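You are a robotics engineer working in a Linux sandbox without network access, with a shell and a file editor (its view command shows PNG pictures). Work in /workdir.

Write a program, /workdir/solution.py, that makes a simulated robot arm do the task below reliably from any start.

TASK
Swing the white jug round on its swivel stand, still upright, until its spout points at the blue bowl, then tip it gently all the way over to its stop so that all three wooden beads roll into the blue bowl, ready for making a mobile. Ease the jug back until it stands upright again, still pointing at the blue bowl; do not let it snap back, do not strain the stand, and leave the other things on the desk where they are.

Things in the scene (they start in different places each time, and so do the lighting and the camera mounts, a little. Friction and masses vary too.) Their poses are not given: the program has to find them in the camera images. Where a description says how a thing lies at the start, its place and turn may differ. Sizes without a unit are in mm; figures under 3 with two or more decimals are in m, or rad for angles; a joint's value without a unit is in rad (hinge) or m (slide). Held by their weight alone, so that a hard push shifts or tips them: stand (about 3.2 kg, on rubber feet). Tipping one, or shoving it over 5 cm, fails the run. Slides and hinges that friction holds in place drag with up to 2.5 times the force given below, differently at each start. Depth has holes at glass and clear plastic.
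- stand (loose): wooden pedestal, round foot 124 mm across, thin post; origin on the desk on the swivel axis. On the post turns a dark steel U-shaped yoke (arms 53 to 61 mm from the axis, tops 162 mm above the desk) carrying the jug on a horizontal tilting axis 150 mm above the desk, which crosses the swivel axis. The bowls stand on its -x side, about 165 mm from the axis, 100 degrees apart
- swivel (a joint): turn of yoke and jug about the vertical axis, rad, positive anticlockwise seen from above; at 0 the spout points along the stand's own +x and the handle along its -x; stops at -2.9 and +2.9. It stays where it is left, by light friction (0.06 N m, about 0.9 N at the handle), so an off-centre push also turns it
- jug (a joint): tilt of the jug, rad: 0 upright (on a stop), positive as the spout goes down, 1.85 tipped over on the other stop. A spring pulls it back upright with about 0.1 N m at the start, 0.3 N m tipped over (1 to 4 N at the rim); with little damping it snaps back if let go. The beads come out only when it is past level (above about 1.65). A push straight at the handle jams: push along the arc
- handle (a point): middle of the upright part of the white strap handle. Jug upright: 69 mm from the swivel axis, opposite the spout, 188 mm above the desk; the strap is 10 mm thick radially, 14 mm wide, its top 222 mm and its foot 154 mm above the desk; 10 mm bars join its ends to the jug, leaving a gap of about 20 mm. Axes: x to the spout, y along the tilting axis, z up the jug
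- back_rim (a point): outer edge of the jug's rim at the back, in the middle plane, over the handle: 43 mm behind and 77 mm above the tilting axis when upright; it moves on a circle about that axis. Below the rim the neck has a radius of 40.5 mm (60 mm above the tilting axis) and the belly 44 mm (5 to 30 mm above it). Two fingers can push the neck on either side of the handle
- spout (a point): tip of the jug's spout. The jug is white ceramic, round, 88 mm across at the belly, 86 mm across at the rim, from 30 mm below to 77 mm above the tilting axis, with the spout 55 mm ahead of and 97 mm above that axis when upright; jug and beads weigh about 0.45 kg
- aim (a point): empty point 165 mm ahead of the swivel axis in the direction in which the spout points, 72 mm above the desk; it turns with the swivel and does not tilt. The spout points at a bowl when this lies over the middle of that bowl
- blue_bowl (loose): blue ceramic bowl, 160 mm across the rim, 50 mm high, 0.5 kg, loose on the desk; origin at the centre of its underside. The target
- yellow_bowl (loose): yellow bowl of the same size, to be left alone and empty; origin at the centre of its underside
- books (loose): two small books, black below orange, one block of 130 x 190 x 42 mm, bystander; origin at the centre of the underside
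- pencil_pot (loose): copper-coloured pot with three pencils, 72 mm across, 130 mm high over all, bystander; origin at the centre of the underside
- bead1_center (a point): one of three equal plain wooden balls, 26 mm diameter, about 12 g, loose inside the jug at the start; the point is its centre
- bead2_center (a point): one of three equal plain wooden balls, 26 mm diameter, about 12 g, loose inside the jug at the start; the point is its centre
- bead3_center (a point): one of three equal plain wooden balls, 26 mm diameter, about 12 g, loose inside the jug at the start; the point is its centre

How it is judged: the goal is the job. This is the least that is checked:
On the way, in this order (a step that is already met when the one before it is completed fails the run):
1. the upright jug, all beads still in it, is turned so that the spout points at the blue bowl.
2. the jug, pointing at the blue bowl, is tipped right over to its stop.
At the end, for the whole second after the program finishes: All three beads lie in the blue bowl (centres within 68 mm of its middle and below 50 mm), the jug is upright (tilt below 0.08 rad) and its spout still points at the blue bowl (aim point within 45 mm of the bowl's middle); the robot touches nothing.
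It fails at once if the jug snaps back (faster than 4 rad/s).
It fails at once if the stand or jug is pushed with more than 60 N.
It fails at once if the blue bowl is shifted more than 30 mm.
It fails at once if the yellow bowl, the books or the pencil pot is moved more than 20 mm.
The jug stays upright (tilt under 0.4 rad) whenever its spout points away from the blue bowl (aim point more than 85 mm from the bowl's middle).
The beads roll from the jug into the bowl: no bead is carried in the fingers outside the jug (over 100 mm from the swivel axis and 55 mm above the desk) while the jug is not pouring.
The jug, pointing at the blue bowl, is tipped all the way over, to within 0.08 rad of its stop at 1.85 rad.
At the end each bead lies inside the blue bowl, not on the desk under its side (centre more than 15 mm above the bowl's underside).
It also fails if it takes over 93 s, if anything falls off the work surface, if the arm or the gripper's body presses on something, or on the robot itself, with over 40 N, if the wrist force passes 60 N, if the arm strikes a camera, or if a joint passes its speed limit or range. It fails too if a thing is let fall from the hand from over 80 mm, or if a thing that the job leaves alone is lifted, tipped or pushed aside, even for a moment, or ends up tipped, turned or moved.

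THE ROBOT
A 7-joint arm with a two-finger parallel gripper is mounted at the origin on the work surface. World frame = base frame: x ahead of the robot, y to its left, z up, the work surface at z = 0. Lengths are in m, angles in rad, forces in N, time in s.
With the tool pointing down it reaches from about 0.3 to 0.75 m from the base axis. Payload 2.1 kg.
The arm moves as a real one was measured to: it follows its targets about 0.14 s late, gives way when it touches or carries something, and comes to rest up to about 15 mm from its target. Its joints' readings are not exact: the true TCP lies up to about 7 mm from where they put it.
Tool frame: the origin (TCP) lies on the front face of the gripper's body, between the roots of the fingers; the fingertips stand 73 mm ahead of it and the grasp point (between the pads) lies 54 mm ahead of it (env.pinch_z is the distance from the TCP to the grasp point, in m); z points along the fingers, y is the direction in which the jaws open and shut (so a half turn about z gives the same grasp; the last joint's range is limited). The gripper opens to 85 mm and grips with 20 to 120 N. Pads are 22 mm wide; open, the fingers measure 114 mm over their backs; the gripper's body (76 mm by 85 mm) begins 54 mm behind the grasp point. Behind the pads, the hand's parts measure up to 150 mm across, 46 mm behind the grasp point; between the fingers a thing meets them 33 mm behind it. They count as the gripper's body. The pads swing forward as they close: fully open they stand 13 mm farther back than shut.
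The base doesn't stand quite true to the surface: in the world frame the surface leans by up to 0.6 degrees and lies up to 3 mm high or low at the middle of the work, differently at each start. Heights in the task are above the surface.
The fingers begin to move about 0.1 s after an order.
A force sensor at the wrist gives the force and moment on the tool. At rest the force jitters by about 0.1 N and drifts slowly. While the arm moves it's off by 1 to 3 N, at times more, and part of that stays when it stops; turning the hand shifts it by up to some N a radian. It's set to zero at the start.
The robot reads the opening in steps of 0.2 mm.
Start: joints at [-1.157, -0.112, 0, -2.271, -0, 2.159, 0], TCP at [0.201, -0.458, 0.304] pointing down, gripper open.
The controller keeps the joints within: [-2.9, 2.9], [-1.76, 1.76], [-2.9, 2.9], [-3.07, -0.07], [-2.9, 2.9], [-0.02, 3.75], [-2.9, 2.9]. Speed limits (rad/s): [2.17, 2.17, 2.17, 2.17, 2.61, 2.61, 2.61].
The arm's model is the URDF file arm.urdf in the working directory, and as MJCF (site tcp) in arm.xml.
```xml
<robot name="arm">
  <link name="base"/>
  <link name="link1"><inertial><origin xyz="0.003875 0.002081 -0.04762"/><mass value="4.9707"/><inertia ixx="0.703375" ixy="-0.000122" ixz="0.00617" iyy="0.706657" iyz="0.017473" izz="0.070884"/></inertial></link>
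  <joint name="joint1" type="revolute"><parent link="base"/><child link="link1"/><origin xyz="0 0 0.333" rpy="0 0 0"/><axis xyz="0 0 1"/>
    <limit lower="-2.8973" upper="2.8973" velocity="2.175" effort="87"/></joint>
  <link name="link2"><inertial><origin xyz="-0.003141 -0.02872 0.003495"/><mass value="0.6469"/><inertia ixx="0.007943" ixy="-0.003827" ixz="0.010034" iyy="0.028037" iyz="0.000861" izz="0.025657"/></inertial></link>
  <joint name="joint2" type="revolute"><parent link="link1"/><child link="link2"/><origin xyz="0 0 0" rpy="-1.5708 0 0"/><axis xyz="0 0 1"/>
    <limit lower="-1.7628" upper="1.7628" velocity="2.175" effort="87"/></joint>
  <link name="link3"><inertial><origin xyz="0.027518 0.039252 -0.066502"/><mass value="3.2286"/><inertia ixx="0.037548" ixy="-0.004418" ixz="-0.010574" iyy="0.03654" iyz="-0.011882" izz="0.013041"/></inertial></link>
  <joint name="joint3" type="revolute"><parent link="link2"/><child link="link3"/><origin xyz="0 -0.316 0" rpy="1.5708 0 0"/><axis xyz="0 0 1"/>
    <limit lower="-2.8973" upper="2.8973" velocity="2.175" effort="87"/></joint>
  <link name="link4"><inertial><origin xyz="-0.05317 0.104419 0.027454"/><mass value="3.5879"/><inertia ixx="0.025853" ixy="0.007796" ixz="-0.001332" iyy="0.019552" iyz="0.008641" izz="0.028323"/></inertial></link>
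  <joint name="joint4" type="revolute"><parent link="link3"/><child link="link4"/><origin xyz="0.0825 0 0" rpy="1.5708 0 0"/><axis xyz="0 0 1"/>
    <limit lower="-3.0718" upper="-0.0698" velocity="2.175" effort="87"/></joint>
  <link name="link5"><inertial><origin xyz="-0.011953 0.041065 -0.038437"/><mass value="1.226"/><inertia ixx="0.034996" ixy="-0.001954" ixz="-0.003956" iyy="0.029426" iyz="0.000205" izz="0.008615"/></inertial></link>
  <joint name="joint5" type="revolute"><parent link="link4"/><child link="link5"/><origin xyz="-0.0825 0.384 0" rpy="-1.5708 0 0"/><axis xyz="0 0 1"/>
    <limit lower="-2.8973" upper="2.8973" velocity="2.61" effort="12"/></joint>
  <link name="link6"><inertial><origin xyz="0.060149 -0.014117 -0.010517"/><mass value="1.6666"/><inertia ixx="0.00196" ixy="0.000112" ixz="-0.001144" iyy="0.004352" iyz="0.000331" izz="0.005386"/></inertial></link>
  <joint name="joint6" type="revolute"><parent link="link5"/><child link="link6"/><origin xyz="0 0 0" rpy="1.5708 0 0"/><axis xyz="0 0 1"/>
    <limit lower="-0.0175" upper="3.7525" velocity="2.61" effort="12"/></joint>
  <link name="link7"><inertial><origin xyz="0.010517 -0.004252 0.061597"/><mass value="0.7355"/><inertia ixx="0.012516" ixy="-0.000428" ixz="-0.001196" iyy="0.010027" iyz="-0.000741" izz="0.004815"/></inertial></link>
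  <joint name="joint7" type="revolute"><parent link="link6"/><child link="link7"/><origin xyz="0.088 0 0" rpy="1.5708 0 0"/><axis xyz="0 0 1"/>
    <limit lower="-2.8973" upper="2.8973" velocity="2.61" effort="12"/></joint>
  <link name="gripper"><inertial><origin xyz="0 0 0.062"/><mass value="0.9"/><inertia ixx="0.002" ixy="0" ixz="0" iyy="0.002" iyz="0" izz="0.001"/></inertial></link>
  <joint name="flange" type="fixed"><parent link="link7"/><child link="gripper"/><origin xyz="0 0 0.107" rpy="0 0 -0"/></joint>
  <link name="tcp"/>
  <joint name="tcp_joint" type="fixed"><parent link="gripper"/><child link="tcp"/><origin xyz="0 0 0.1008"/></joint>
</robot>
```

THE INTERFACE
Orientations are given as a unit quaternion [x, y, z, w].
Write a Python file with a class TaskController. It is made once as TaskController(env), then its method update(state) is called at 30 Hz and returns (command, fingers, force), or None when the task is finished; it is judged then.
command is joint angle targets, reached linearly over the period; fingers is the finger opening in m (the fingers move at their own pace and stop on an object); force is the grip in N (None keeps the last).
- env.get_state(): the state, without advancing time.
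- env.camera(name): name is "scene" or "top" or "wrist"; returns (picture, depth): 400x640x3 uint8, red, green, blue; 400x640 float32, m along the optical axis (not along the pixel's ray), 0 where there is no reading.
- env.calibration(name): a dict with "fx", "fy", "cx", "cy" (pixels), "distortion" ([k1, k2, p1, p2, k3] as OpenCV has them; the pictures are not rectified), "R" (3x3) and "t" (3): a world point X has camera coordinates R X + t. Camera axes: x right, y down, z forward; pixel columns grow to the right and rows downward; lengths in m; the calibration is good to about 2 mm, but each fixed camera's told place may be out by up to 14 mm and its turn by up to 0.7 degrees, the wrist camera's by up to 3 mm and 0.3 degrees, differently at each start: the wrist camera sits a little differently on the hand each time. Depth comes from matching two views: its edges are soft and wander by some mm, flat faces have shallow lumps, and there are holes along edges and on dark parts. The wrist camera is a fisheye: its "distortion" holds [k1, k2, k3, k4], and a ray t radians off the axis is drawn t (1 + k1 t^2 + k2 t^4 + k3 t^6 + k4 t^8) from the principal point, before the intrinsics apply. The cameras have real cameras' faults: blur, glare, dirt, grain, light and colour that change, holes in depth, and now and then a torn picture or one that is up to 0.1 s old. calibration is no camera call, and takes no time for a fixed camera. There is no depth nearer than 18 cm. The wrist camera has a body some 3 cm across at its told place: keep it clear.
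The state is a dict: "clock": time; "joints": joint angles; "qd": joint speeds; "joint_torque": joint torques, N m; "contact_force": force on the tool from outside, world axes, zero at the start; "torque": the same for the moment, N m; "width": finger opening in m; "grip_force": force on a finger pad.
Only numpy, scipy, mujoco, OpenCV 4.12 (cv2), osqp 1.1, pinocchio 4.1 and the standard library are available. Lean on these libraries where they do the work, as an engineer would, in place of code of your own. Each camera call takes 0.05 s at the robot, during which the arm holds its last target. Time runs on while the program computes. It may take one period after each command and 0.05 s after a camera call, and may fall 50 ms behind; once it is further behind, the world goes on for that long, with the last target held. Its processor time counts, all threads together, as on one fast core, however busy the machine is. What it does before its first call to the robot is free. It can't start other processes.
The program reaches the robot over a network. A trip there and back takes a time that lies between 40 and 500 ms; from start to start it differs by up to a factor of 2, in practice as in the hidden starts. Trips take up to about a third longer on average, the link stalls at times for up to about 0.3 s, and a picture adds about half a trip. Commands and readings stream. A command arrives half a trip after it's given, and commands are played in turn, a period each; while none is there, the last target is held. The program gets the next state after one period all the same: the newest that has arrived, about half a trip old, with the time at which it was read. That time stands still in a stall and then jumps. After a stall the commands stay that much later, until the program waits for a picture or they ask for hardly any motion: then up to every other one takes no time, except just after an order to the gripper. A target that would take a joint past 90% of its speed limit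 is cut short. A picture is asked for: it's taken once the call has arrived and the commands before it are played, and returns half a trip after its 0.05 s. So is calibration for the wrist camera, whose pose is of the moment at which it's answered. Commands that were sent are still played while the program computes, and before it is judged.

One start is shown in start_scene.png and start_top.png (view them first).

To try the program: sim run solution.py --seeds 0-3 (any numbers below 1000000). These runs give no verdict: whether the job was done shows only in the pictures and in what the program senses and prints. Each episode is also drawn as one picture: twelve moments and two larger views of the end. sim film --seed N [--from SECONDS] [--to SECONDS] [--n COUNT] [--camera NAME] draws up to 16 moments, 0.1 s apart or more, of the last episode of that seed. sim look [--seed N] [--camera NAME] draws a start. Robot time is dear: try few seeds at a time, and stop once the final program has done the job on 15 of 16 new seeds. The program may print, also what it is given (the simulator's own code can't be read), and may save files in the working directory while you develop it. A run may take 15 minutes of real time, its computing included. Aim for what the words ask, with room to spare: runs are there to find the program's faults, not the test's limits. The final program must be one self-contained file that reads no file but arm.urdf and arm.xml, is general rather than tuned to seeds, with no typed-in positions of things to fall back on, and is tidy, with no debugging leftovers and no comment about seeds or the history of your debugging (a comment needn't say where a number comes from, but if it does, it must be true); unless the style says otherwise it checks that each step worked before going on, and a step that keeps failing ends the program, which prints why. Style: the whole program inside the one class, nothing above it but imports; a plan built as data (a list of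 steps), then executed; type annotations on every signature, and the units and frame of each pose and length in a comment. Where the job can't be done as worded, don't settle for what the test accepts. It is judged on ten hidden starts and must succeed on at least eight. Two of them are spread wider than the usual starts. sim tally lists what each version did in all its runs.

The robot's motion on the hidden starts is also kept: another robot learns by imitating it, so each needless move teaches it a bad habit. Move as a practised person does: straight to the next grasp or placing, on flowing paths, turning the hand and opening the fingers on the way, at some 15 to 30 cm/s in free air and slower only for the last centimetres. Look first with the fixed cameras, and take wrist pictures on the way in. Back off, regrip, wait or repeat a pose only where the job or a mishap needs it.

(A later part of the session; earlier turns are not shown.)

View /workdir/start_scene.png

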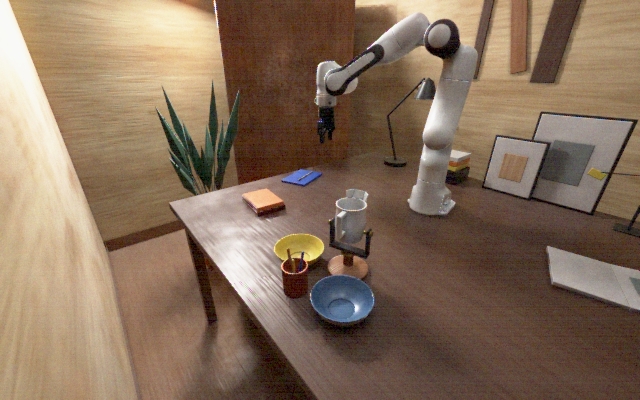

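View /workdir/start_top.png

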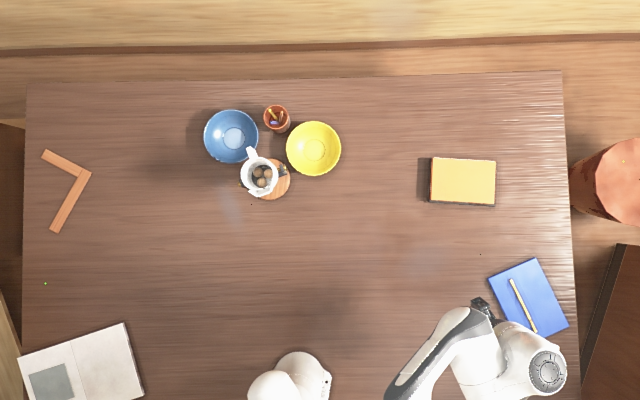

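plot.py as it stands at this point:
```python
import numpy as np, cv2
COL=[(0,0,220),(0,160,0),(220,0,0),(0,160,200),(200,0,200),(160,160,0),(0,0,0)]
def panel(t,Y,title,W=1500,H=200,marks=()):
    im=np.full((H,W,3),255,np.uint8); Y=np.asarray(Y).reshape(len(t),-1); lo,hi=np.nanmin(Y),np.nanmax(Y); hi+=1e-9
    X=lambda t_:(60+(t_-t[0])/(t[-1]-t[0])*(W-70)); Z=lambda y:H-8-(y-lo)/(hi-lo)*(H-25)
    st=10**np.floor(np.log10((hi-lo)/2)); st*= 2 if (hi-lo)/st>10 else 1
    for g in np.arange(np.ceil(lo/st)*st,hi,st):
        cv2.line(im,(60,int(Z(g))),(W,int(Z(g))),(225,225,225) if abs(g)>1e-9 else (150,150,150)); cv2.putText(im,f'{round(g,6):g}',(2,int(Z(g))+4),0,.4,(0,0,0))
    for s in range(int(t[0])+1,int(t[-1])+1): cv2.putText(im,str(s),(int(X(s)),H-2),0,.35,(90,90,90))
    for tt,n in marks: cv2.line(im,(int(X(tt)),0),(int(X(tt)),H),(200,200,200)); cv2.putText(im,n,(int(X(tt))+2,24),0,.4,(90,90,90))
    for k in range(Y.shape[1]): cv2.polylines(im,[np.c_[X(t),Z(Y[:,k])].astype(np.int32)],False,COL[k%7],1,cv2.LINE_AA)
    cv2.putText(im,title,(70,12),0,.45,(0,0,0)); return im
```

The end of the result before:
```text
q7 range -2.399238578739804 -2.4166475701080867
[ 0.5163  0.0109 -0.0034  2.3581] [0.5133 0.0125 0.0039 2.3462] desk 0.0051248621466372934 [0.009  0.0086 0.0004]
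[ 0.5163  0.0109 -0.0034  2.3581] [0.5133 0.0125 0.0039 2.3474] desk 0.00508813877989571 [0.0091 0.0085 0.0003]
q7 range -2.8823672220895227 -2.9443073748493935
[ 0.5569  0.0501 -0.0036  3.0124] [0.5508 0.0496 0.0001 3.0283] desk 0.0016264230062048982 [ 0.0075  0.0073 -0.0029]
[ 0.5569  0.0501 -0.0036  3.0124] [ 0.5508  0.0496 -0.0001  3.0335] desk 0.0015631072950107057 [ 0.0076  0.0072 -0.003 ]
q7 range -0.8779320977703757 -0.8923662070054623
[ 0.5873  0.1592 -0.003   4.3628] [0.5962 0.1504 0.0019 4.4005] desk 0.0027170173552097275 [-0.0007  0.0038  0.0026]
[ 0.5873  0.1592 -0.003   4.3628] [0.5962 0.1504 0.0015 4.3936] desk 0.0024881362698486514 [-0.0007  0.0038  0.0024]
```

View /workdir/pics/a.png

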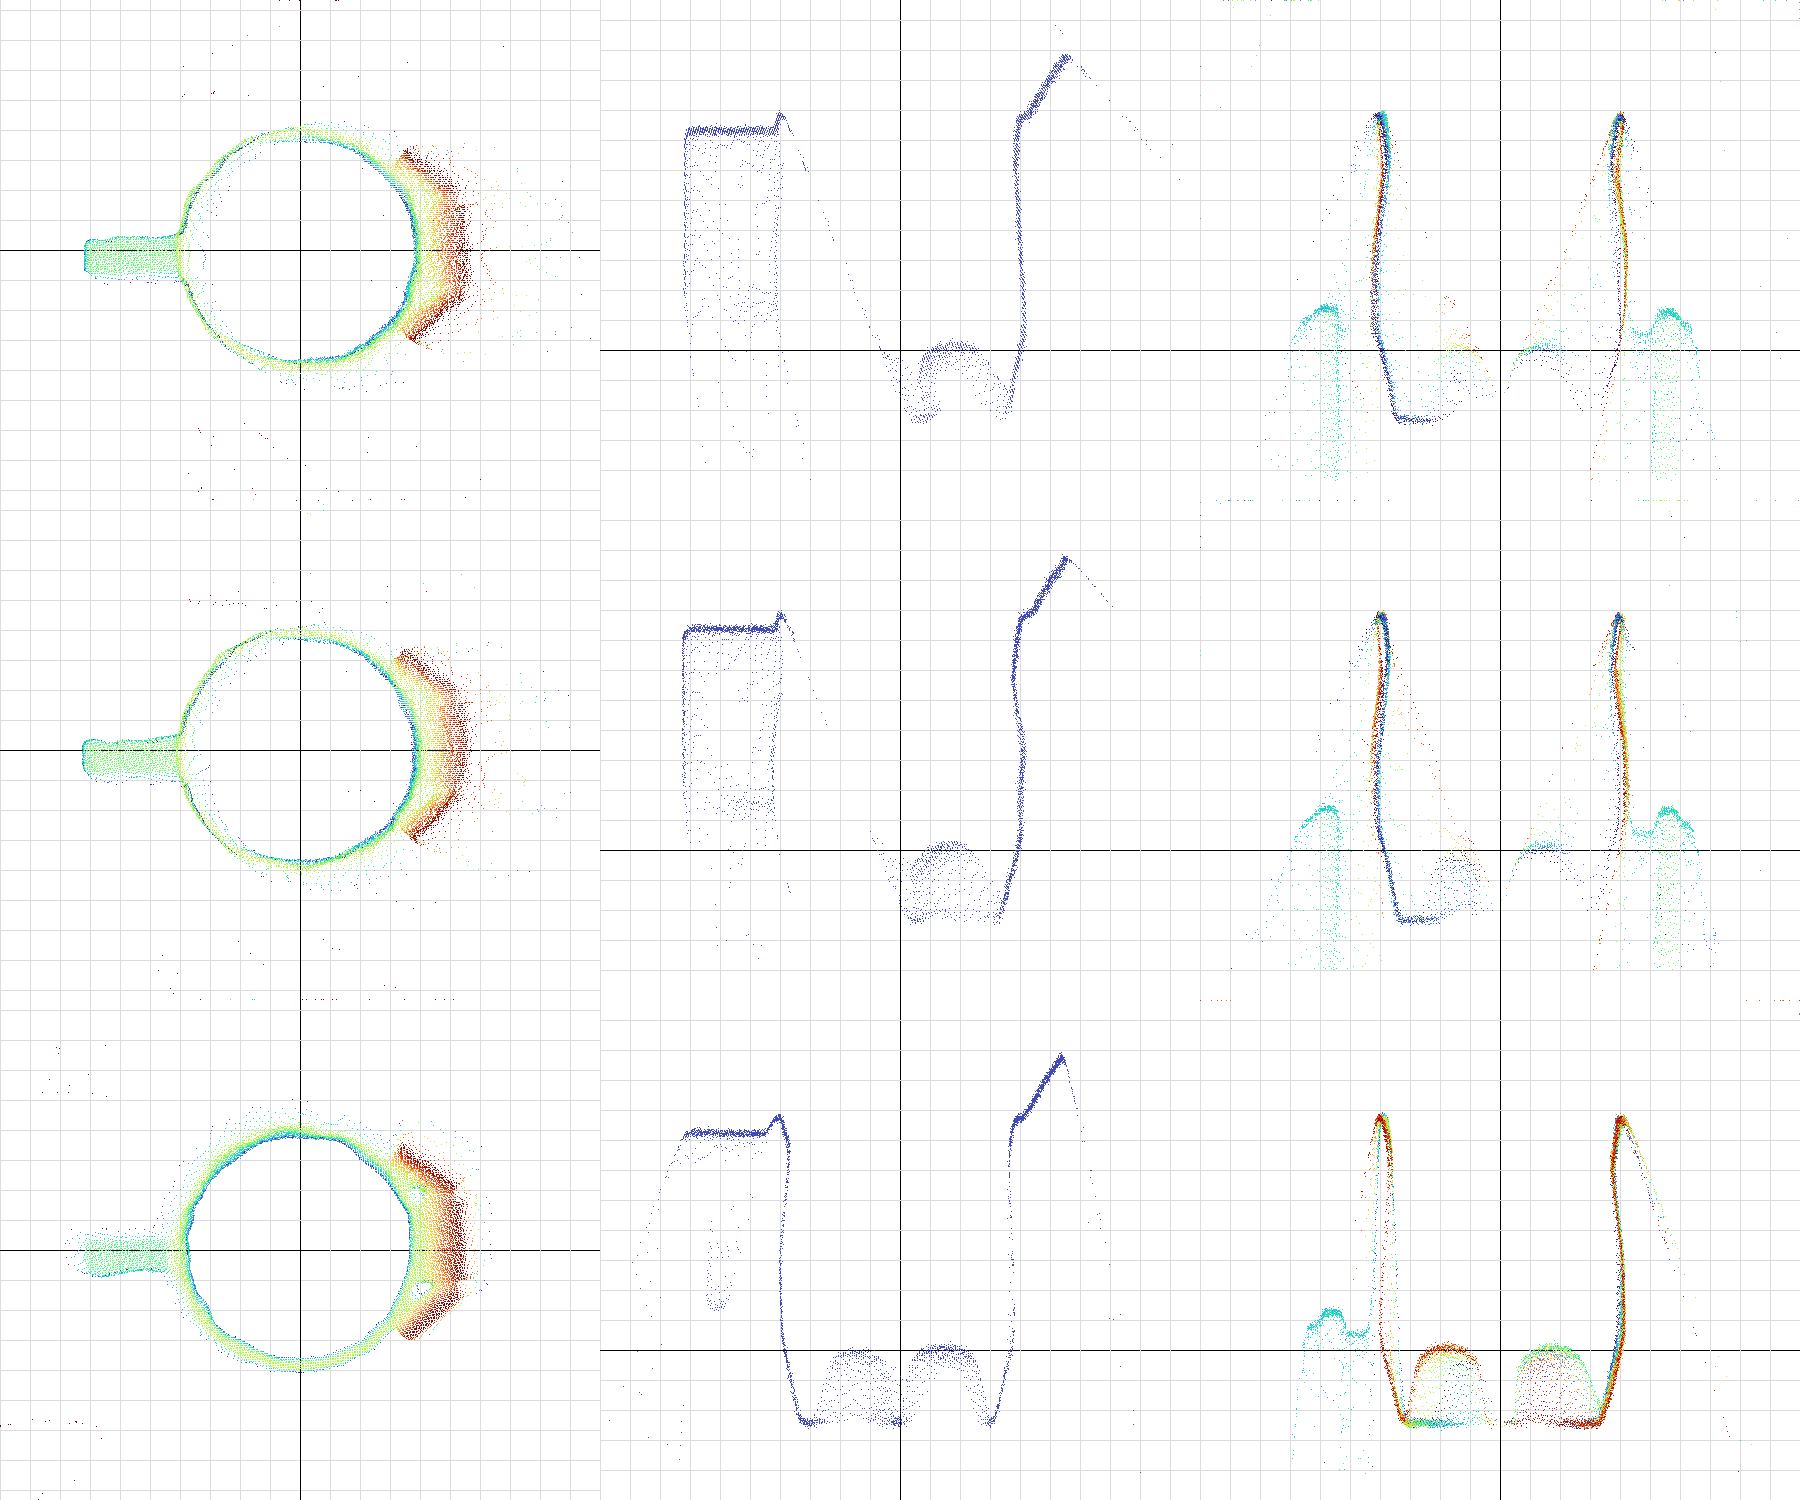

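```bash
cd /workdir; cat > solution.py <<'E'
from collections import deque
from typing import Any, Callable, Generator, NamedTuple, Optional

import cv2
import mujoco
import numpy as np
from scipy.optimize import least_squares
from scipy.spatial import cKDTree
from scipy.spatial.transform import Rotation


class TaskController:
    """Swings the jug round to the blue bowl, pours the beads and eases the jug back.

    The hand points down throughout and its fingers straddle the handle like a loose fork: they
    push the handle sideways to swing the jug and push the neck to tip it, so that an error of a
    few mm slides off and does not strain the stand.

    Units are m, rad, s and N. Frames:
      world: the robot's base frame. A "yaw" is a turn about its z axis.
      yoke:  origin where the swivel and tilting axes cross, x to the spout, z up; does not tilt.
      jug:   the yoke frame, tilted with the jug.
    A path has one row per period: the point between the fingertips (x, y, z, world), the yaw of
    the tool's x axis, the finger opening, and the push expected of the fingers (x, y, z, world).
    """

    Command = tuple[np.ndarray, float, float]  # joint targets (rad), opening (m), grip (N)
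    Motion = Generator[Command, None, None]

    class Step(NamedTuple):
        name: str
        run: Callable[[], Any]  # returns the step's commands, or None if it only looks
        resume: str  # the step to go on from after a failure

    class Fault(Exception):
        """A step's check did not pass."""

    PERIOD = 1 / 30  # s
    TRIES = 3  # failures of one step that end the program

    # The things; lengths in m.
    AXIS_HEIGHT = 0.150  # tilting axis above the desk
    FULL_TILT = 1.85  # rad
    HANDLE_WIDTH = 0.014
    BOWL_RADIUS = 0.080
    BOWL_HEIGHT = 0.050
    BOWL_DISTANCE = 0.165  # from the swivel axis
    BOWL_SPACING = np.radians(100)  # rad between the bowls, about the swivel axis
    SPRING = (0.1, 0.3)  # N m, upright and tipped over

    # The hand; lengths in m.
    TIP = 0.0725  # fingertips ahead of the TCP, tool z
    FLANGE = -0.1008  # flange, tool z
    PAD_WIDTH = 0.022  # along tool x
    CAMERA_X = -0.070  # wrist camera, tool x
    OPEN = 0.085
    FORK = 0.020  # opening that straddles the handle loosely
    GRIP = 20.0  # N
    WRIST_RANGE = 2.78  # rad, the part of the last joint's range that is planned with

    # Places of the fingertips as (x, z) in the yoke frame, m.
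    LOOK = (-0.055, 0.170)  # high enough for the wrist camera to measure the jug's depth
    STRADDLE = (-0.062, 0.057)  # either side of the handle's top, clear of the rim
    CLEAR_Z = 0.115  # above the spout

    # The arm's servo, as identified from its torque readings: a spring and damper in each joint
    # (N m/rad, N m s/rad), another at the flange (N/m, N s/m, then turning), and friction (N m).
    JOINT_STIFFNESS = np.diag([40.0, 30, 50, 25, 35, 25, 10])
    JOINT_DAMPING = np.diag([4.0, 6, 5, 5, 3, 2, 1])
    FLANGE_STIFFNESS = np.diag([400.0, 400, 400, 15, 15, 15])
    FLANGE_DAMPING = np.diag([37.0, 37, 37, 2, 2, 2])
    FRICTION = np.array([1.05, 1.3, 0.5, 0.88, 0.3, 0.33, 0.36])
    TORQUE_BIAS = np.array([-0.25, -1.35, 0.05, 0.6, 0.0, 0.0, 0.0])
    JOINT_MARGIN = 0.03  # rad kept between a target and the end of the joint's range

    def __init__(self, env: Any) -> None:
        self.env = env
        self.model = mujoco.MjModel.from_xml_path("arm.xml")
        self.data = mujoco.MjData(self.model)
        self.jug_surface = cKDTree(self._jug_points())

        self.state: dict[str, Any] = {}
        self.joints = np.zeros(7)  # planned joint angles, rad
        self.speeds = np.zeros(7)  # planned joint speeds, rad/s
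        self.sliding = np.zeros(7)  # way each joint last moved, -1 to 1
        self.trim = np.zeros(3)  # force that takes out the remaining tracking error, N, world
        self.row = np.zeros(8)  # the last path row sent
        self.trail: deque[np.ndarray] = deque(maxlen=12)  # fingertip places lately sent, m, world
        self.forces: deque[np.ndarray] = deque(maxlen=4)  # latest wrist forces, N, world
        self.stray = 0.0  # distance of the fingertips from the trail, m

        self.pivot = np.zeros(3)  # origin of the yoke frame, m, world
        self.spout_yaw = 0.0  # rad, not wrapped, so that it runs to bowl_yaw between the stops
        self.bowl_yaw = 0.0  # rad, from the swivel axis to the blue bowl
        self.hand_turn = 0.0  # the hand's yaw less the spout's, a multiple of pi
        self.tilt = 0.0  # planned tilt of the jug, rad; below 0 the fingers stand off the neck

        self.plan = [
            self.Step("survey", self._survey, "survey"),
            self.Step("approach", self._approach, "approach"),
            self.Step("measure", self._measure, "measure"),
            self.Step("straddle", self._straddle, "approach"),
            self.Step("swing", self._swing, "approach"),
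            self.Step("pour", self._pour, "approach"),
            self.Step("ease back", self._ease_back, "approach"),
            self.Step("inspect", self._inspect, "approach"),
        ]
        self.program = self._execute()

    def update(self, state: dict[str, Any]) -> Optional[Command]:
        self.state = state
        self.forces.append(np.array(state["contact_force"]))
        return next(self.program, None)

    def _execute(self) -> Motion:
        """Runs the plan. After a failure the hand lets the jug back and comes clear of it."""
        self.joints = np.array(self.state["joints"])
        tip, axes, _ = self._kinematics(self.joints)
        self.row[:5] = *tip, np.arctan2(axes[1, 0], axes[0, 0]), self.OPEN
        self.trail.extend([tip] * self.trail.maxlen)
        names = [step.name for step in self.plan]
        failures = dict.fromkeys(names, 0)
        index = 0
        while index < len(self.plan):
            step = self.plan[index]
            try:
                yield from step.run() or ()
                index += 1
            except self.Fault as fault:
                print(f"{step.name} failed: {fault}")
                failures[step.name] += 1
                if step.resume != step.name:
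                    yield from self._back_off()
                if failures[step.name] == self.TRIES:
                    print(f"Giving up: {step.name} failed {self.TRIES} times.")
                    return
                index = names.index(step.resume)
        print("Done.")

    # ---------------------------------------------------------------- steps

    def _survey(self) -> None:
        """Finds the jug and the bowls from above and settles which way round to hold the hand."""
        picture, points, rays, eye = self._shoot("top")
        desk = self._desk_plane(points)
        heights = points[..., 2] - points[..., :2] @ desk[:2] - desk[2]  # m above the desk
        self.pivot, yaw = self._find_jug(points, heights, desk)

        red, green, blue = np.moveaxis(cv2.blur(picture, (3, 3)).astype(float), -1, 0)
        rim_z = self.pivot[2] - self.AXIS_HEIGHT + self.BOWL_HEIGHT
        with np.errstate(divide="ignore", invalid="ignore"):
            at_rim = eye[:2] + rays[..., :2] * (rim_z - eye[2]) / rays[..., 2:] - self.pivot[:2]
        near = ~(heights > 0.075) & (np.linalg.norm(at_rim, axis=-1) < 0.29)
        bowl = self._find_bowl(near & (blue > 1.12 * red + 4) & (blue > green), at_rim)
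        self.bowl_yaw = np.arctan2(bowl[1], bowl[0])

        # The swivel's stops lie between the two bowls, so the spout must not pass there.
        yellow = at_rim[near & (np.minimum(red, green) > 1.2 * blue) & (green > 0.85 * red)]
        seen = {}
        for side in (-1, 1):
            place = self._turn(self.bowl_yaw + side * self.BOWL_SPACING)[:2, 0] * self.BOWL_DISTANCE
            seen[side] = np.sum(np.linalg.norm(yellow - place, axis=1) < self.BOWL_RADIUS)
        side = max(seen, key=seen.get)
        if seen[side] <= 2 * seen[-side]:
            raise self.Fault("the yellow bowl is not to be seen beside the blue one")
        swivel_zero = self.bowl_yaw + side * (self.BOWL_SPACING / 2 - np.pi)
        self.spout_yaw = swivel_zero + self._wrap(yaw - swivel_zero)
        self.hand_turn = self._choose_hand_turn()

    def _approach(self) -> Motion:
        """Brings the hand over the handle, rising early so as to pass over the jug."""
        goal = self._place(self.spout_yaw, *self.LOOK, self.OPEN)
        goal[3] += self._skew(goal)
        start = self.row
        duration = max(np.linalg.norm(goal[:3] - start[:3]) / 0.28, abs(goal[3] - start[3]) / 1.4)
        share = self._ramp([0, duration], [0, 1])
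        path = start + np.outer(share, goal - start)
        path[:, 2] = goal[2] + (start[2] - goal[2]) * (1 - share) ** 2
        yield from self._follow(self._smooth(path, 0.7))
        yield from self._hold(0.1)
        if self.stray > 0.02:
            raise self.Fault(f"the hand stopped {self.stray * 1000:.0f} mm from its goal")

    def _measure(self) -> None:
        """Refines the jug's pose with the wrist camera."""
        self._refit(self._shoot("wrist")[1])

    def _straddle(self) -> Motion:
        """Lowers the fingers either side of the handle, closing them to a loose fork."""
        goal = self._place(self.spout_yaw, *self.STRADDLE, self.FORK)
        skew = self._skew(goal)
        goal[3:5] += skew, self.PAD_WIDTH * np.tan(abs(skew))
        above = goal + [0, 0, 0.04, 0, 0.03, 0, 0, 0]
        path = self._ramp([0, 0.4, 0.8], [self.row, above, goal])
        free = self._force()
        for command in self._follow(self._smooth(path, 0.45)):
            if self._force()[2] - free[2] > 6.0:
                raise self.Fault("the fingers came down on something")
            yield command

    def _swing(self) -> Motion:
        """Carries the handle round, then nips it: that squares the jug and shows it came along."""
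        start, turn = self.spout_yaw, self.bowl_yaw - self.spout_yaw
        slack = self.row - self._place(start, *self.STRADDLE, self.FORK)
        shares = self._ramp([0, max(abs(turn) / 1.3, 0.2)], [0, 1])
        path = np.array([self._place(start + share * turn, *self.STRADDLE, self.FORK)
                         + (1 - share) * slack for share in shares])
        path[-1, 4] = self.HANDLE_WIDTH - 0.005
        for command in self._follow(self._smooth(path, 0.7)):
            self.spout_yaw = start + turn * self._share_done(path)
            if self.stray > 0.016:
                raise self.Fault("the jug would not turn")
            yield command
        yield from self._hold(0.2)
        self.spout_yaw = self.bowl_yaw
        if abs(self.state["width"] - self.HANDLE_WIDTH) > 0.003:
            raise self.Fault(f"the fingers shut to {self.state['width'] * 1000:.0f} mm, "
                             "so they are not on the handle")

    def _pour(self) -> Motion:
        """Pushes the neck along its arc, slowly once past level, until the stop is felt."""
        tilts = self._ramp([0, 0.3, 2.1, 3.6, 4.6],
                           [self._standoff(), 0.0, 1.45, self.FULL_TILT, self.FULL_TILT + 0.35])
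        path = self._smooth(np.array([self._push(tilt) for tilt in tilts]), 0.5)
        path[:, 4] = self.FORK
        free = self._force()
        level = 0.0  # N, downward push that holds the jug about level
        for command, self.tilt in zip(self._follow(path), self._smooth(tilts, 0.5, tilts[0])):
            push = free - self._force()
            if np.linalg.norm(push[:2]) > 9.0 or self.stray > 0.025:
                raise self.Fault(f"the jug jammed at a tilt of {self.tilt:.2f} rad")
            if self.tilt < 1.7:
                level += 0.2 * (-push[2] - level)
            elif self.tilt > self.FULL_TILT and -push[2] > level + 4.0:
                break
            yield command
        else:
            raise self.Fault("the stop was not felt")
        yield from self._hold(1.0)

    def _ease_back(self) -> Motion:
        """Lets the spring bring the jug back against the fingers, then lifts the hand over it."""
        yield from self._follow(self._release_path(-self.CAMERA_X * np.cos(self.hand_turn)))

    def _inspect(self) -> Motion:
        """Checks from above that the jug is upright, aimed at the bowl and empty."""
        yield from self._hold(0.1)
        points = self._shoot("wrist")[1]
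        self._refit(points)
        miss = abs(self.spout_yaw - self.bowl_yaw) * self.BOWL_DISTANCE  # m
        inside = (points.reshape(-1, 3) - self.pivot)
        inside = inside[np.linalg.norm(inside[:, :2], axis=1) < 0.028]
        beads = np.sum((inside[:, 2] > -0.008) & (inside[:, 2] < 0.008)) / max(len(inside), 1)
        print(f"aim within {miss * 1000:.0f} mm, beads {beads:.3f}")
        if miss > 0.030:
            raise self.Fault(f"the spout points {miss * 1000:.0f} mm beside the bowl's middle")
        if beads > 0.06:
            raise self.Fault("a bead is still in the jug")

    def _back_off(self) -> Motion:
        """Lets the jug back if it is tipped and lifts the hand clear."""
        if self.row[2] < self.pivot[2] + self.CLEAR_Z:
            yield from self._follow(self._release_path(self.LOOK[0]))

    # ---------------------------------------------------------------- paths

    def _place(self, spout_yaw: float, x: float, z: float, opening: float) -> np.ndarray:
        """The path row with the fingertips at (x, z), m, in the yoke frame turned to spout_yaw."""
        tip = self.pivot + self._turn(spout_yaw) @ [x, 0, z]
        return np.array([*tip, spout_yaw + self.hand_turn, opening, 0, 0, 0])

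    def _standoff(self) -> float:
        """The negative "tilt" (rad) at which _push gives the straddling place."""
        return (self.STRADDLE[0] + self.PAD_WIDTH / 2 + 0.040) / self.STRADDLE[1]

    def _push(self, tilt: float) -> np.ndarray:
        """The path row that holds the jug at a tilt (rad).

        The fingertips' front edges bear on the neck until it is level, then their back edges.
        """
        if tilt < 0:
            x = self.STRADDLE[0] + (tilt - self._standoff()) * self.STRADDLE[1]
            return self._place(self.spout_yaw, x, self.STRADDLE[1], self.FORK)
        if tilt < 1.5:  # contact: (x, y, z) in the jug frame, m
            contact = [-0.040, 0, np.interp(tilt, [0.7, 1.5], [self.STRADDLE[1], 0.063])]
            edge = self.PAD_WIDTH / 2
        else:
            contact = [-0.0416, 0, 0.041]
            edge = -self.PAD_WIDTH / 2
        x, _, z = Rotation.from_rotvec([0, tilt, 0]).apply(contact)
        row = self._place(self.spout_yaw, x - edge, z, self.FORK)
        spring = np.interp(tilt, [0, self.FULL_TILT], self.SPRING)
        row[5:] = self._turn(self.spout_yaw) @ [z, 0, -x] * spring / (x * x + z * z)
        return row

    def _release_path(self, end_x: float) -> np.ndarray:
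        """Back along the arc if tipped, then up off the handle and over to end_x (m, yoke)."""
        rows = [self.row]
        if self.tilt > 0:
            times = np.cumsum([0, max(self.tilt - 0.25, 0) / 0.85, 0.8])
            tilts = self._ramp(times, [self.tilt, min(self.tilt, 0.25), -0.1])
            rows = [self._push(tilt) for tilt in tilts]
        self.tilt = 0.0
        lifted = np.r_[rows[-1][:2], self.pivot[2] + self.CLEAR_Z, rows[-1][3], self.OPEN, 0, 0, 0]
        end = self._place(self.spout_yaw, end_x, self.LOOK[1], self.OPEN)
        end[3] = lifted[3]
        duration = np.linalg.norm(end[:3] - lifted[:3]) / 0.2
        away = self._ramp([0, 0.45, 0.45 + duration], [rows[-1], lifted, end])
        return self._smooth(np.vstack([rows, away]), 0.5)

    def _share_done(self, path: np.ndarray) -> float:
        """How far along a path the last row sent lies, 0 to 1."""
        nearest = np.argmin(np.linalg.norm(path[:, :3] - self.row[:3], axis=1))
        return nearest / (len(path) - 1)

    def _skew(self, row: np.ndarray) -> float:
        """The yaw (rad) to add to a path row so that the last joint stays within its range."""
        wrist = np.arctan2(row[1], row[0]) - row[3]
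        return wrist - np.clip(wrist, -self.WRIST_RANGE, self.WRIST_RANGE)

    def _choose_hand_turn(self) -> float:
        """The half turns (rad) that keep the hand square to the jug while it pours, and as
        nearly so as the last joint allows where the swing begins."""
        costs = {}
        for self.hand_turn in np.pi * np.arange(-4, 5):
            first = self._place(self.spout_yaw, *self.STRADDLE, self.FORK)
            pouring = max(abs(self._skew(self._place(self.bowl_yaw, x, 0, self.FORK)))
                          for x in (self.STRADDLE[0], -self.STRADDLE[0]))
            costs[self.hand_turn] = 10 * pouring + abs(self._skew(first)) + 0.01 * abs(first[3])
        return min(costs, key=costs.get)

    def _ramp(self, times: Any, values: Any) -> np.ndarray:
        """Joins values (numbers or rows) due at given times (s) linearly, one per period."""
        values = np.asarray(values, float)
        clock = np.linspace(0, times[-1], int(times[-1] / self.PERIOD) + 2)
        return np.apply_along_axis(lambda column: np.interp(clock, times, column), 0, values)

    def _smooth(self, path: np.ndarray, blend: float, start: Optional[float] = None) -> np.ndarray:
        """Rounds a path's start, corners and end over blend seconds, which it then lasts longer."""
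        window = np.hanning(round(blend / self.PERIOD) + 2)[1:-1]
        count = len(window) - 1
        padded = np.array([self.row if start is None else start] * count
                          + list(path) + [path[-1]] * count)
        return np.apply_along_axis(np.convolve, 0, padded, window / window.sum(), "valid")

    @staticmethod
    def _turn(yaw: float) -> np.ndarray:
        """The rotation matrix of a yaw (rad)."""
        cos, sin = np.cos(yaw), np.sin(yaw)
        return np.array([[cos, -sin, 0], [sin, cos, 0], [0, 0, 1]])

    @staticmethod
    def _wrap(angle: float) -> float:
        """An angle (rad) brought within a half turn of zero."""
        return (angle + np.pi) % (2 * np.pi) - np.pi

    # ---------------------------------------------------------------- arm

    def _follow(self, path: np.ndarray) -> Motion:
        """Sends a path, one row per period."""
        for row in path:
            yield self._command(row)

    def _hold(self, duration: float) -> Motion:
        """Stays on the last row for a duration (s)."""
        yield from self._follow(np.tile(self.row, (round(duration / self.PERIOD), 1)))

    def _force(self) -> np.ndarray:
        """The force on the tool, averaged over the latest readings, N, world."""
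        return np.mean(self.forces, axis=0)

    def _command(self, row: np.ndarray) -> Command:
        """Joint targets that lead a path row by the torque that the soft servo must supply."""
        self._track()
        joints = self._solve(row[:3], row[3])
        speeds = (joints - self.joints) / self.PERIOD
        self.sliding = np.clip(self.sliding + (joints - self.joints) / 0.001, -1, 1)
        _, axes, jacobian = self._kinematics(joints)
        flange = jacobian.copy()
        flange[:3] += np.cross(jacobian[3:], axes[:, 2] * (self.FLANGE - self.TIP), axis=0)
        stiffness = self.JOINT_STIFFNESS + flange.T @ self.FLANGE_STIFFNESS @ flange
        damping = self.JOINT_DAMPING + flange.T @ self.FLANGE_DAMPING @ flange

        torque = np.zeros(7)
        mujoco.mj_makeM(self.model, self.data)
        acceleration = np.clip((speeds - self.speeds) / self.PERIOD, -5, 5)
        mujoco.mj_mulM(self.model, self.data, torque, acceleration)
        torque += damping @ speeds + self.FRICTION * self.sliding
        torque += self.TORQUE_BIAS + jacobian[:3].T @ (row[5:] + self.trim)

        self.joints, self.speeds, self.row = joints, speeds, row
        self.trail.append(row[:3])
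        low, high = self.model.jnt_range.T
        targets = joints + np.linalg.solve(stiffness, torque)
        return np.clip(targets, low + self.JOINT_MARGIN, high - self.JOINT_MARGIN), row[4], self.GRIP

    def _track(self) -> None:
        """Integrates the fingertips' distance from the trail into the trim.

        The link's delay varies, so the reading is set against the nearest recent place. The trim
        is bounded, and rests near the stop, so that it cannot build up a push on the stand.
        """
        errors = np.array(self.trail)[:-3] - self._kinematics(self.state["joints"])[0]
        error = errors[np.argmin(np.linalg.norm(errors, axis=1))]
        self.stray = np.linalg.norm(error)
        if self.tilt < self.FULL_TILT - 0.1:
            self.trim = np.clip(self.trim + 1000 * self.PERIOD * error, -3.0, 3.0)

    def _kinematics(self, joints: np.ndarray) -> tuple[np.ndarray, np.ndarray, np.ndarray]:
        """The point between the fingertips (m), the tool's axes and that point's Jacobian, world."""
        self.data.qpos[:] = joints
        mujoco.mj_kinematics(self.model, self.data)
        mujoco.mj_comPos(self.model, self.data)
        site = self.data.site("tcp")
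        axes = site.xmat.reshape(3, 3).copy()
        tip = site.xpos + self.TIP * axes[:, 2]
        jacobian = np.zeros((6, 7))
        mujoco.mj_jac(self.model, self.data, jacobian[:3], jacobian[3:], tip,
                      self.model.body("gripper").id)
        return tip, axes, jacobian

    def _solve(self, tip: np.ndarray, yaw: float) -> np.ndarray:
        """Joints (rad) for the fingertips at tip (m, world), pointing down, with the elbow up."""
        wanted = self._turn(yaw) @ np.diag([1.0, -1.0, -1.0])
        joints = self.joints.copy()
        for _ in range(3):
            place, axes, jacobian = self._kinematics(joints)
            error = np.r_[tip - place, Rotation.from_matrix(wanted @ axes.T).as_rotvec(), -joints[2]]
            rows = np.vstack([jacobian, np.eye(7)[2]])
            joints += np.linalg.solve(rows.T @ rows + 1e-4 * np.eye(7), rows.T @ error)
        return joints

    # ---------------------------------------------------------------- cameras

    def _shoot(self, name: str) -> tuple[np.ndarray, np.ndarray, np.ndarray, np.ndarray]:
        """A picture, each pixel's point (m, NaN without depth) and ray, and the camera's place
        (m), all in the world frame. The wrist camera's fine pixels are thinned out."""
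        picture, depth = self.env.camera(name)
        lens = self.env.calibration(name)
        stride = 3 if name == "wrist" else 1
        picture, depth = picture[::stride, ::stride], depth[::stride, ::stride]
        pixels = np.dstack(np.indices(depth.shape)[::-1]).astype(np.float32) * stride
        intrinsics = np.array([[lens["fx"], 0, lens["cx"]], [0, lens["fy"], lens["cy"]], [0, 0, 1]])
        undistort = cv2.fisheye.undistortPoints if name == "wrist" else cv2.undistortPoints
        flat = undistort(pixels.reshape(-1, 1, 2), intrinsics, np.asarray(lens["distortion"]))
        rays = np.dstack([flat.reshape(pixels.shape), np.ones(depth.shape)]) @ lens["R"]
        eye = -lens["R"].T @ lens["t"]
        return picture, eye + rays * np.where(depth > 0, depth, np.nan)[..., None], rays, eye

    def _desk_plane(self, points: np.ndarray) -> np.ndarray:
        """(a, b, c) of the desk's surface z = a x + b y + c, m, world."""
        points = points[::4, ::4].reshape(-1, 3)
        points = points[(np.linalg.norm(points[:, :2], axis=1) < 0.8) & (abs(points[:, 2]) < 0.06)]
        if len(points) < 500:
            raise self.Fault("the desk is not to be seen")
        basis = np.c_[points[:, :2], np.ones(len(points))]
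        plane = np.array([0, 0, np.median(points[:, 2])])
        for tolerance in (0.02, 0.01, 0.006):
            keep = abs(basis @ plane - points[:, 2]) < tolerance
            plane = np.linalg.lstsq(basis[keep], points[keep, 2], rcond=None)[0]
        return plane

    @staticmethod
    def _jug_points() -> np.ndarray:
        """Points on the jug's upper wall, handle and spout, m, jug frame."""
        levels = np.arange(0.020, 0.0775, 0.0015)
        radii = np.interp(levels, [0.030, 0.060, 0.077], [0.042, 0.0387, 0.0405])
        wall = [(radius * np.cos(angle), radius * np.sin(angle), z)
                for z, radius in zip(levels, radii) for angle in np.arange(0, 2 * np.pi, 0.03)]
        across = np.linspace(-0.006, 0.006, 9)
        bar = [(x, y, 0.072) for x in np.arange(-0.073, -0.041, 0.0015) for y in across]
        strap = [(-0.073, y, z) for z in levels[levels < 0.072] for y in across]
        root = np.array([[30, -27, 77], [41, -11, 77], [41, 11, 77], [30, 27, 77]]) / 1000
        lip = np.array([[35, -32, 97], [54, -14, 97], [54, 14, 97], [35, 32, 97]]) / 1000
        spout = [np.linspace(edge[facet], edge[facet + 1], 18)
                 for edge in np.linspace(root, lip, 16) for facet in range(3)]
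        return np.vstack([wall, bar, strap, *spout])

    def _fit_jug(self, points: np.ndarray, pivot: np.ndarray,
                 yaws: np.ndarray) -> tuple[np.ndarray, float, np.ndarray]:
        """Fits the upright jug to points (m, world), from a pivot (m, world) and the best of some
        yaws (rad). Returns its pivot, its yaw and each point's distance from it (m)."""
        def gaps(pose: np.ndarray) -> np.ndarray:
            return self.jug_surface.query((points - pose[:3]) @ self._turn(pose[3]))[0]

        points = points[::len(points) // 500 + 1]
        yaw = min(yaws, key=lambda yaw: np.mean(gaps(np.r_[pivot, yaw]) ** 2))
        fit = least_squares(gaps, np.r_[pivot, yaw], loss="soft_l1", f_scale=0.003,
                            x_scale=[0.01, 0.01, 0.01, 0.15], ftol=1e-3, max_nfev=20)
        return fit.x[:3], fit.x[3], fit.fun

    def _find_jug(self, points: np.ndarray, heights: np.ndarray,
                  desk: np.ndarray) -> tuple[np.ndarray, float]:
        """The jug's pivot (m, world) and yaw (rad): the best fit among the things as tall as it."""
        reach = np.linalg.norm(points[..., :2], axis=-1)
        tall = (heights > 0.18) & (heights < 0.27) & (reach > 0.25) & (reach < 0.85)
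        count, labels = cv2.connectedComponents(cv2.dilate(tall.astype(np.uint8), np.ones((7, 7))))
        fits = []
        for label in range(1, count):
            blob = points[tall & (labels == label)]
            if len(blob) < 150 or np.ptp(blob[:, :2], axis=0).max() > 0.18:
                continue
            centre = blob[:, :2].mean(axis=0)
            guess = np.r_[centre, desk @ [*centre, 1] + self.AXIS_HEIGHT]
            pivot, yaw, gaps = self._fit_jug(blob, guess, np.arange(0, 2 * np.pi, 0.15))
            fits.append((gaps.mean(), np.r_[pivot[:2], guess[2]], yaw))
        if not fits or min(fit[0] for fit in fits) > 0.006:
            raise self.Fault("the jug is not to be seen")
        return min(fits, key=lambda fit: fit[0])[1:]

    def _find_bowl(self, mask: np.ndarray, at_rim: np.ndarray) -> np.ndarray:
        """The middle of the bowl whose pixels mask holds. Like at_rim, each pixel's place at the
        rim's height, it is (x, y) from the swivel axis, m, world axes."""
        mask = cv2.morphologyEx(mask.astype(np.uint8), cv2.MORPH_CLOSE, np.ones((3, 3)))
        outlines = cv2.findContours(mask, cv2.RETR_EXTERNAL, cv2.CHAIN_APPROX_NONE)[0]
        if not outlines:
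            raise self.Fault("the blue bowl is not to be seen")
        columns, rows = max(outlines, key=cv2.contourArea)[:, 0].T
        rim = at_rim[rows, columns]
        fit = least_squares(lambda middle: np.linalg.norm(rim - middle, axis=1) - self.BOWL_RADIUS,
                            rim.mean(axis=0), loss="cauchy", f_scale=0.003)
        if np.mean(abs(fit.fun) < 0.007) < 0.4 or abs(np.hypot(*fit.x) - self.BOWL_DISTANCE) > 0.04:
            raise self.Fault("nothing blue beside the stand has the shape of the bowl")
        return fit.x

    def _refit(self, points: np.ndarray) -> None:
        """Updates the jug's pose from the wrist camera's points (m, world); it must be upright."""
        points = points.reshape(-1, 3)
        offsets = points - self.pivot
        points = points[(np.linalg.norm(offsets[:, :2], axis=1) < 0.115)
                        & (offsets[:, 2] > 0.045) & (offsets[:, 2] < 0.115)]
        if len(points) < 200:
            raise self.Fault("the wrist camera does not see the jug")
        pivot, yaw, _ = self._fit_jug(points, self.pivot, [self.spout_yaw])
        pivot, yaw, gaps = self._fit_jug(points, pivot, yaw + np.arange(-1.0, 1.05, 0.1))
        local = (points - pivot) @ self._turn(yaw)
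        bar = local[(local[:, 0] < -0.050) & (abs(local[:, 1]) < 0.015)
                    & (abs(local[:, 2] - 0.072) < 0.004)]
        if np.median(gaps) > 0.002 or len(bar) < 20:
            raise self.Fault("what the wrist camera sees does not fit an upright jug")
        self.pivot = pivot
        self.spout_yaw = yaw + np.arctan2(-bar[:, 1].mean(), -bar[:, 0].mean())
E
cat > off.py <<'E'
import pickle,glob,time,numpy as np
from solution import TaskController as T
np.set_printoptions(precision=4,suppress=True)
class Env:
    def camera(s,n): return s.f[0],s.f[1]
    def calibration(s,n): return s.f[2]
e=Env(); t=T(e)
for f in sorted(glob.glob('data/cap*')):
    for e.f in pickle.load(open(f,'rb'))['top']:
        t0=time.process_time()
        try: t._survey(); print(t.pivot,np.array([t.spout_yaw,t.bowl_yaw,t.hand_turn,t._skew(t._place(t.spout_yaw,*t.STRADDLE,0)),time.process_time()-t0]))
        except T.Fault as x: print(x)
for f in sorted(glob.glob('logs/p_*')):
    P=pickle.load(open(f,'rb'))['pics']
    for k in (1,2):
      for d in (0,.02,-.02):
        e.f=P[0][1:4]; t._survey(); t.pivot+=[d,-d,d/2]; t.spout_yaw+=d*15; e.f=P[k][1:4]; t0=time.process_time(); t._measure(); print(t.pivot,t.spout_yaw,time.process_time()-t0)
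E
OMP_NUM_THREADS=1 python off.py
```

```text
[0.5571 0.0496 0.1601] [ 3.0449  0.2884  0.     -0.1945  0.1674]
[0.5575 0.0487 0.1602] [ 3.0868  0.2967  0.     -0.2338  0.1392]
[0.5873 0.159  0.1433] [ 4.4719  1.8024 -3.1416  0.      0.1221]
[0.5871 0.1583 0.1432] [ 4.4114  1.8    -3.1416  0.      0.1408]
[0.5169 0.0105 0.1624] [ 2.3919 -0.2262  0.      0.      0.1387]
[0.5177 0.011  0.1623] [ 2.3962 -0.2307  0.      0.      0.1321]
[0.5783 0.013  0.1543] [ 3.7527  0.8798 -3.1416  0.      0.1062]
[0.5774 0.0121 0.1542] [ 3.7286  0.8793 -3.1416  0.      0.1082]
[0.5527 0.0817 0.1412] [ 2.3115 -0.0662  0.      0.      0.1614]
[0.5539 0.0811 0.141 ] [ 2.2445 -0.0628  0.      0.      0.1664]
[0.5537 0.1277 0.1406] [-3.6947 -1.2963  3.1416  0.      0.1246]
[0.5547 0.1279 0.1406] [-3.6637 -1.3023  3.1416  0.      0.106 ]
[0.4378 0.1458 0.1482] [2.125  0.3481 0.     0.     0.127 ]
[0.4397 0.1455 0.1484] [2.1217 0.353  0.     0.     0.1257]
[ 0.531  -0.1448  0.1525] [-2.8992 -1.1346  3.1416  0.      0.1095]
[ 0.5318 -0.1458  0.1527] [-2.8599 -1.1369  3.1416  0.      0.1071]
[0.5125 0.013  0.1539] 2.379301551133293 0.04295454500000018
[0.512  0.0131 0.1542] 2.384480748805216 0.06686935899999957
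[0.5127 0.0128 0.1542] 2.3795878825314047 0.06400359399999989
[0.5127 0.013  0.1539] 2.3779384458041317 0.04121574699999986
[0.5124 0.0132 0.1541] 2.380332259805827 0.07105525699999982
[0.5128 0.0129 0.1541] 2.3775982693751243 0.08142322499999999
[0.5499 0.0495 0.1505] 3.0689384845105754 0.03631814900000041
[0.5496 0.0494 0.1505] 3.070135985445463 0.06994232599999961
[0.5503 0.0493 0.1501] 3.069756975046197 0.07187947999999977
[0.55   0.0494 0.1504] 3.0744331115965307 0.036006979000000605
[0.5498 0.0495 0.1502] 3.07210523764458 0.1145882769999993
[0.5502 0.0495 0.1501] 3.071454675582186 0.07036288599999985
[0.5962 0.1499 0.1518] 4.43237229628803 0.036382726000000254
[0.5966 0.1497 0.1521] 4.4423990162982125 0.04748631000000003
[0.5965 0.1498 0.1517] 4.435585858765898 0.052571486999999806
[0.5963 0.15   0.1514] 4.433762161236001 0.05151062599999978
[0.5966 0.1498 0.1518] 4.439900214744381 0.04547270799999925
[0.5964 0.1499 0.1514] 4.435299412894635 0.051594367999999946
```

```bash
cd /workdir; cat > wrap.txt <<'E'

import pickle, sys
Base=TaskController
class TaskController(Base):
    def __init__(s,env):
        super().__init__(env); s.L=[]; s.P=[]; s.tag=''
        def tagged(st):
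            def run():
                s.tag=st.name; return st.run()
            return st._replace(run=run)
        s.plan=[tagged(x) for x in s.plan]
        class E:
            def camera(_,n):
                s.last=env.camera(n); return s.last
            def calibration(_,n):
                c=env.calibration(n); s.P.append((s.tag,n,*s.last,c)); return c
        s.env=E()
    def update(s,st):
        c=super().update(st)
        if c is not None: s.L.append(dict(tag=s.tag,st=st,cmd=c[0],row=s.row.copy(),trim=s.trim.copy(),stray=s.stray,tilt=s.tilt,pivot=s.pivot.copy(),yaw=s.spout_yaw,bowl=s.bowl_yaw,turn=s.hand_turn))
        else:
            s.tag='end'
            for n in ('scene','top'): s.env.camera(n); s.env.calibration(n)
            name=f'/workdir/logs/d_{s.L[0]["pivot"][0]:.3f}_{s.L[0]["pivot"][1]:.3f}.pkl'; print(name)
            pickle.dump((s.L,s.P),open(name,'wb'))
        return c
E
cat > show.py <<'E'
import sys,pickle,numpy as np,cv2
from plot import *; from solution import TaskController as T
tc=T(None); L,P=pickle.load(open(sys.argv[1],'rb'))
t=np.array([l['st']['clock'] for l in L]); X=np.array([tc._kinematics(l['st']['joints'])[0] for l in L]); R=np.array([l['row'] for l in L]); F=np.array([l['st']['contact_force'] for l in L])
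mk=[(t[i],L[i]['tag']) for i in range(len(L)) if i==0 or L[i]['tag']!=L[i-1]['tag']]
E=[]
for i,x in enumerate(X):
    e=x-R[max(i-12,0):max(i-3,1),:3]; E.append(e[np.argmin(np.linalg.norm(e,axis=1))])
rot=lambda A:np.array([a@tc._turn(l['yaw']) for a,l in zip(A,L)])
i0=[l['tag'] for l in L].index('pour'); piv=np.array([l['pivot'] for l in L])
Y=rot(X-piv)*1e3; Y[:[l['tag'] for l in L].index('straddle')]=0
ps=[(rot(E)*1e3,'track err yoke xyz'),(rot(F-F[i0:i0+6].mean(0)),'F yoke'),(rot([l['trim'] for l in L]),'trim'),(Y,'tip yoke'),([l['tilt'] for l in L],'tilt'),([l['st']['qd'] for l in L],'qd'),(np.clip([[l['st']['width']*1e3,l['st']['grip_force']] for l in L],0,40),'width grip')]
cv2.imwrite('pics/b.png',np.vstack([panel(t,y,n,marks=mk) for y,n in ps]))
E
cat solution.py wrap.txt > dev.py; sim run dev.py --seeds 0
```

```text
seed 0: ran (48.62 s, 0.28 s of it while the program computed)
  peaks (forces smoothed over 0.04 s; joint_speed as a share of its limit): {'wrist_N': 10.14, 'joint_speed': 0.55}
  printed:
    inspect failed: what the wrist camera sees does not fit an upright jug
    inspect failed: what the wrist camera sees does not fit an upright jug
    inspect failed: what the wrist camera sees does not fit an upright jug
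    Giving up: inspect failed 3 times.
    /workdir/logs/d_0.517_0.010.pkl
seed 0 drawn, picture: /workdir/pics/film_12_0.png
1 run
```

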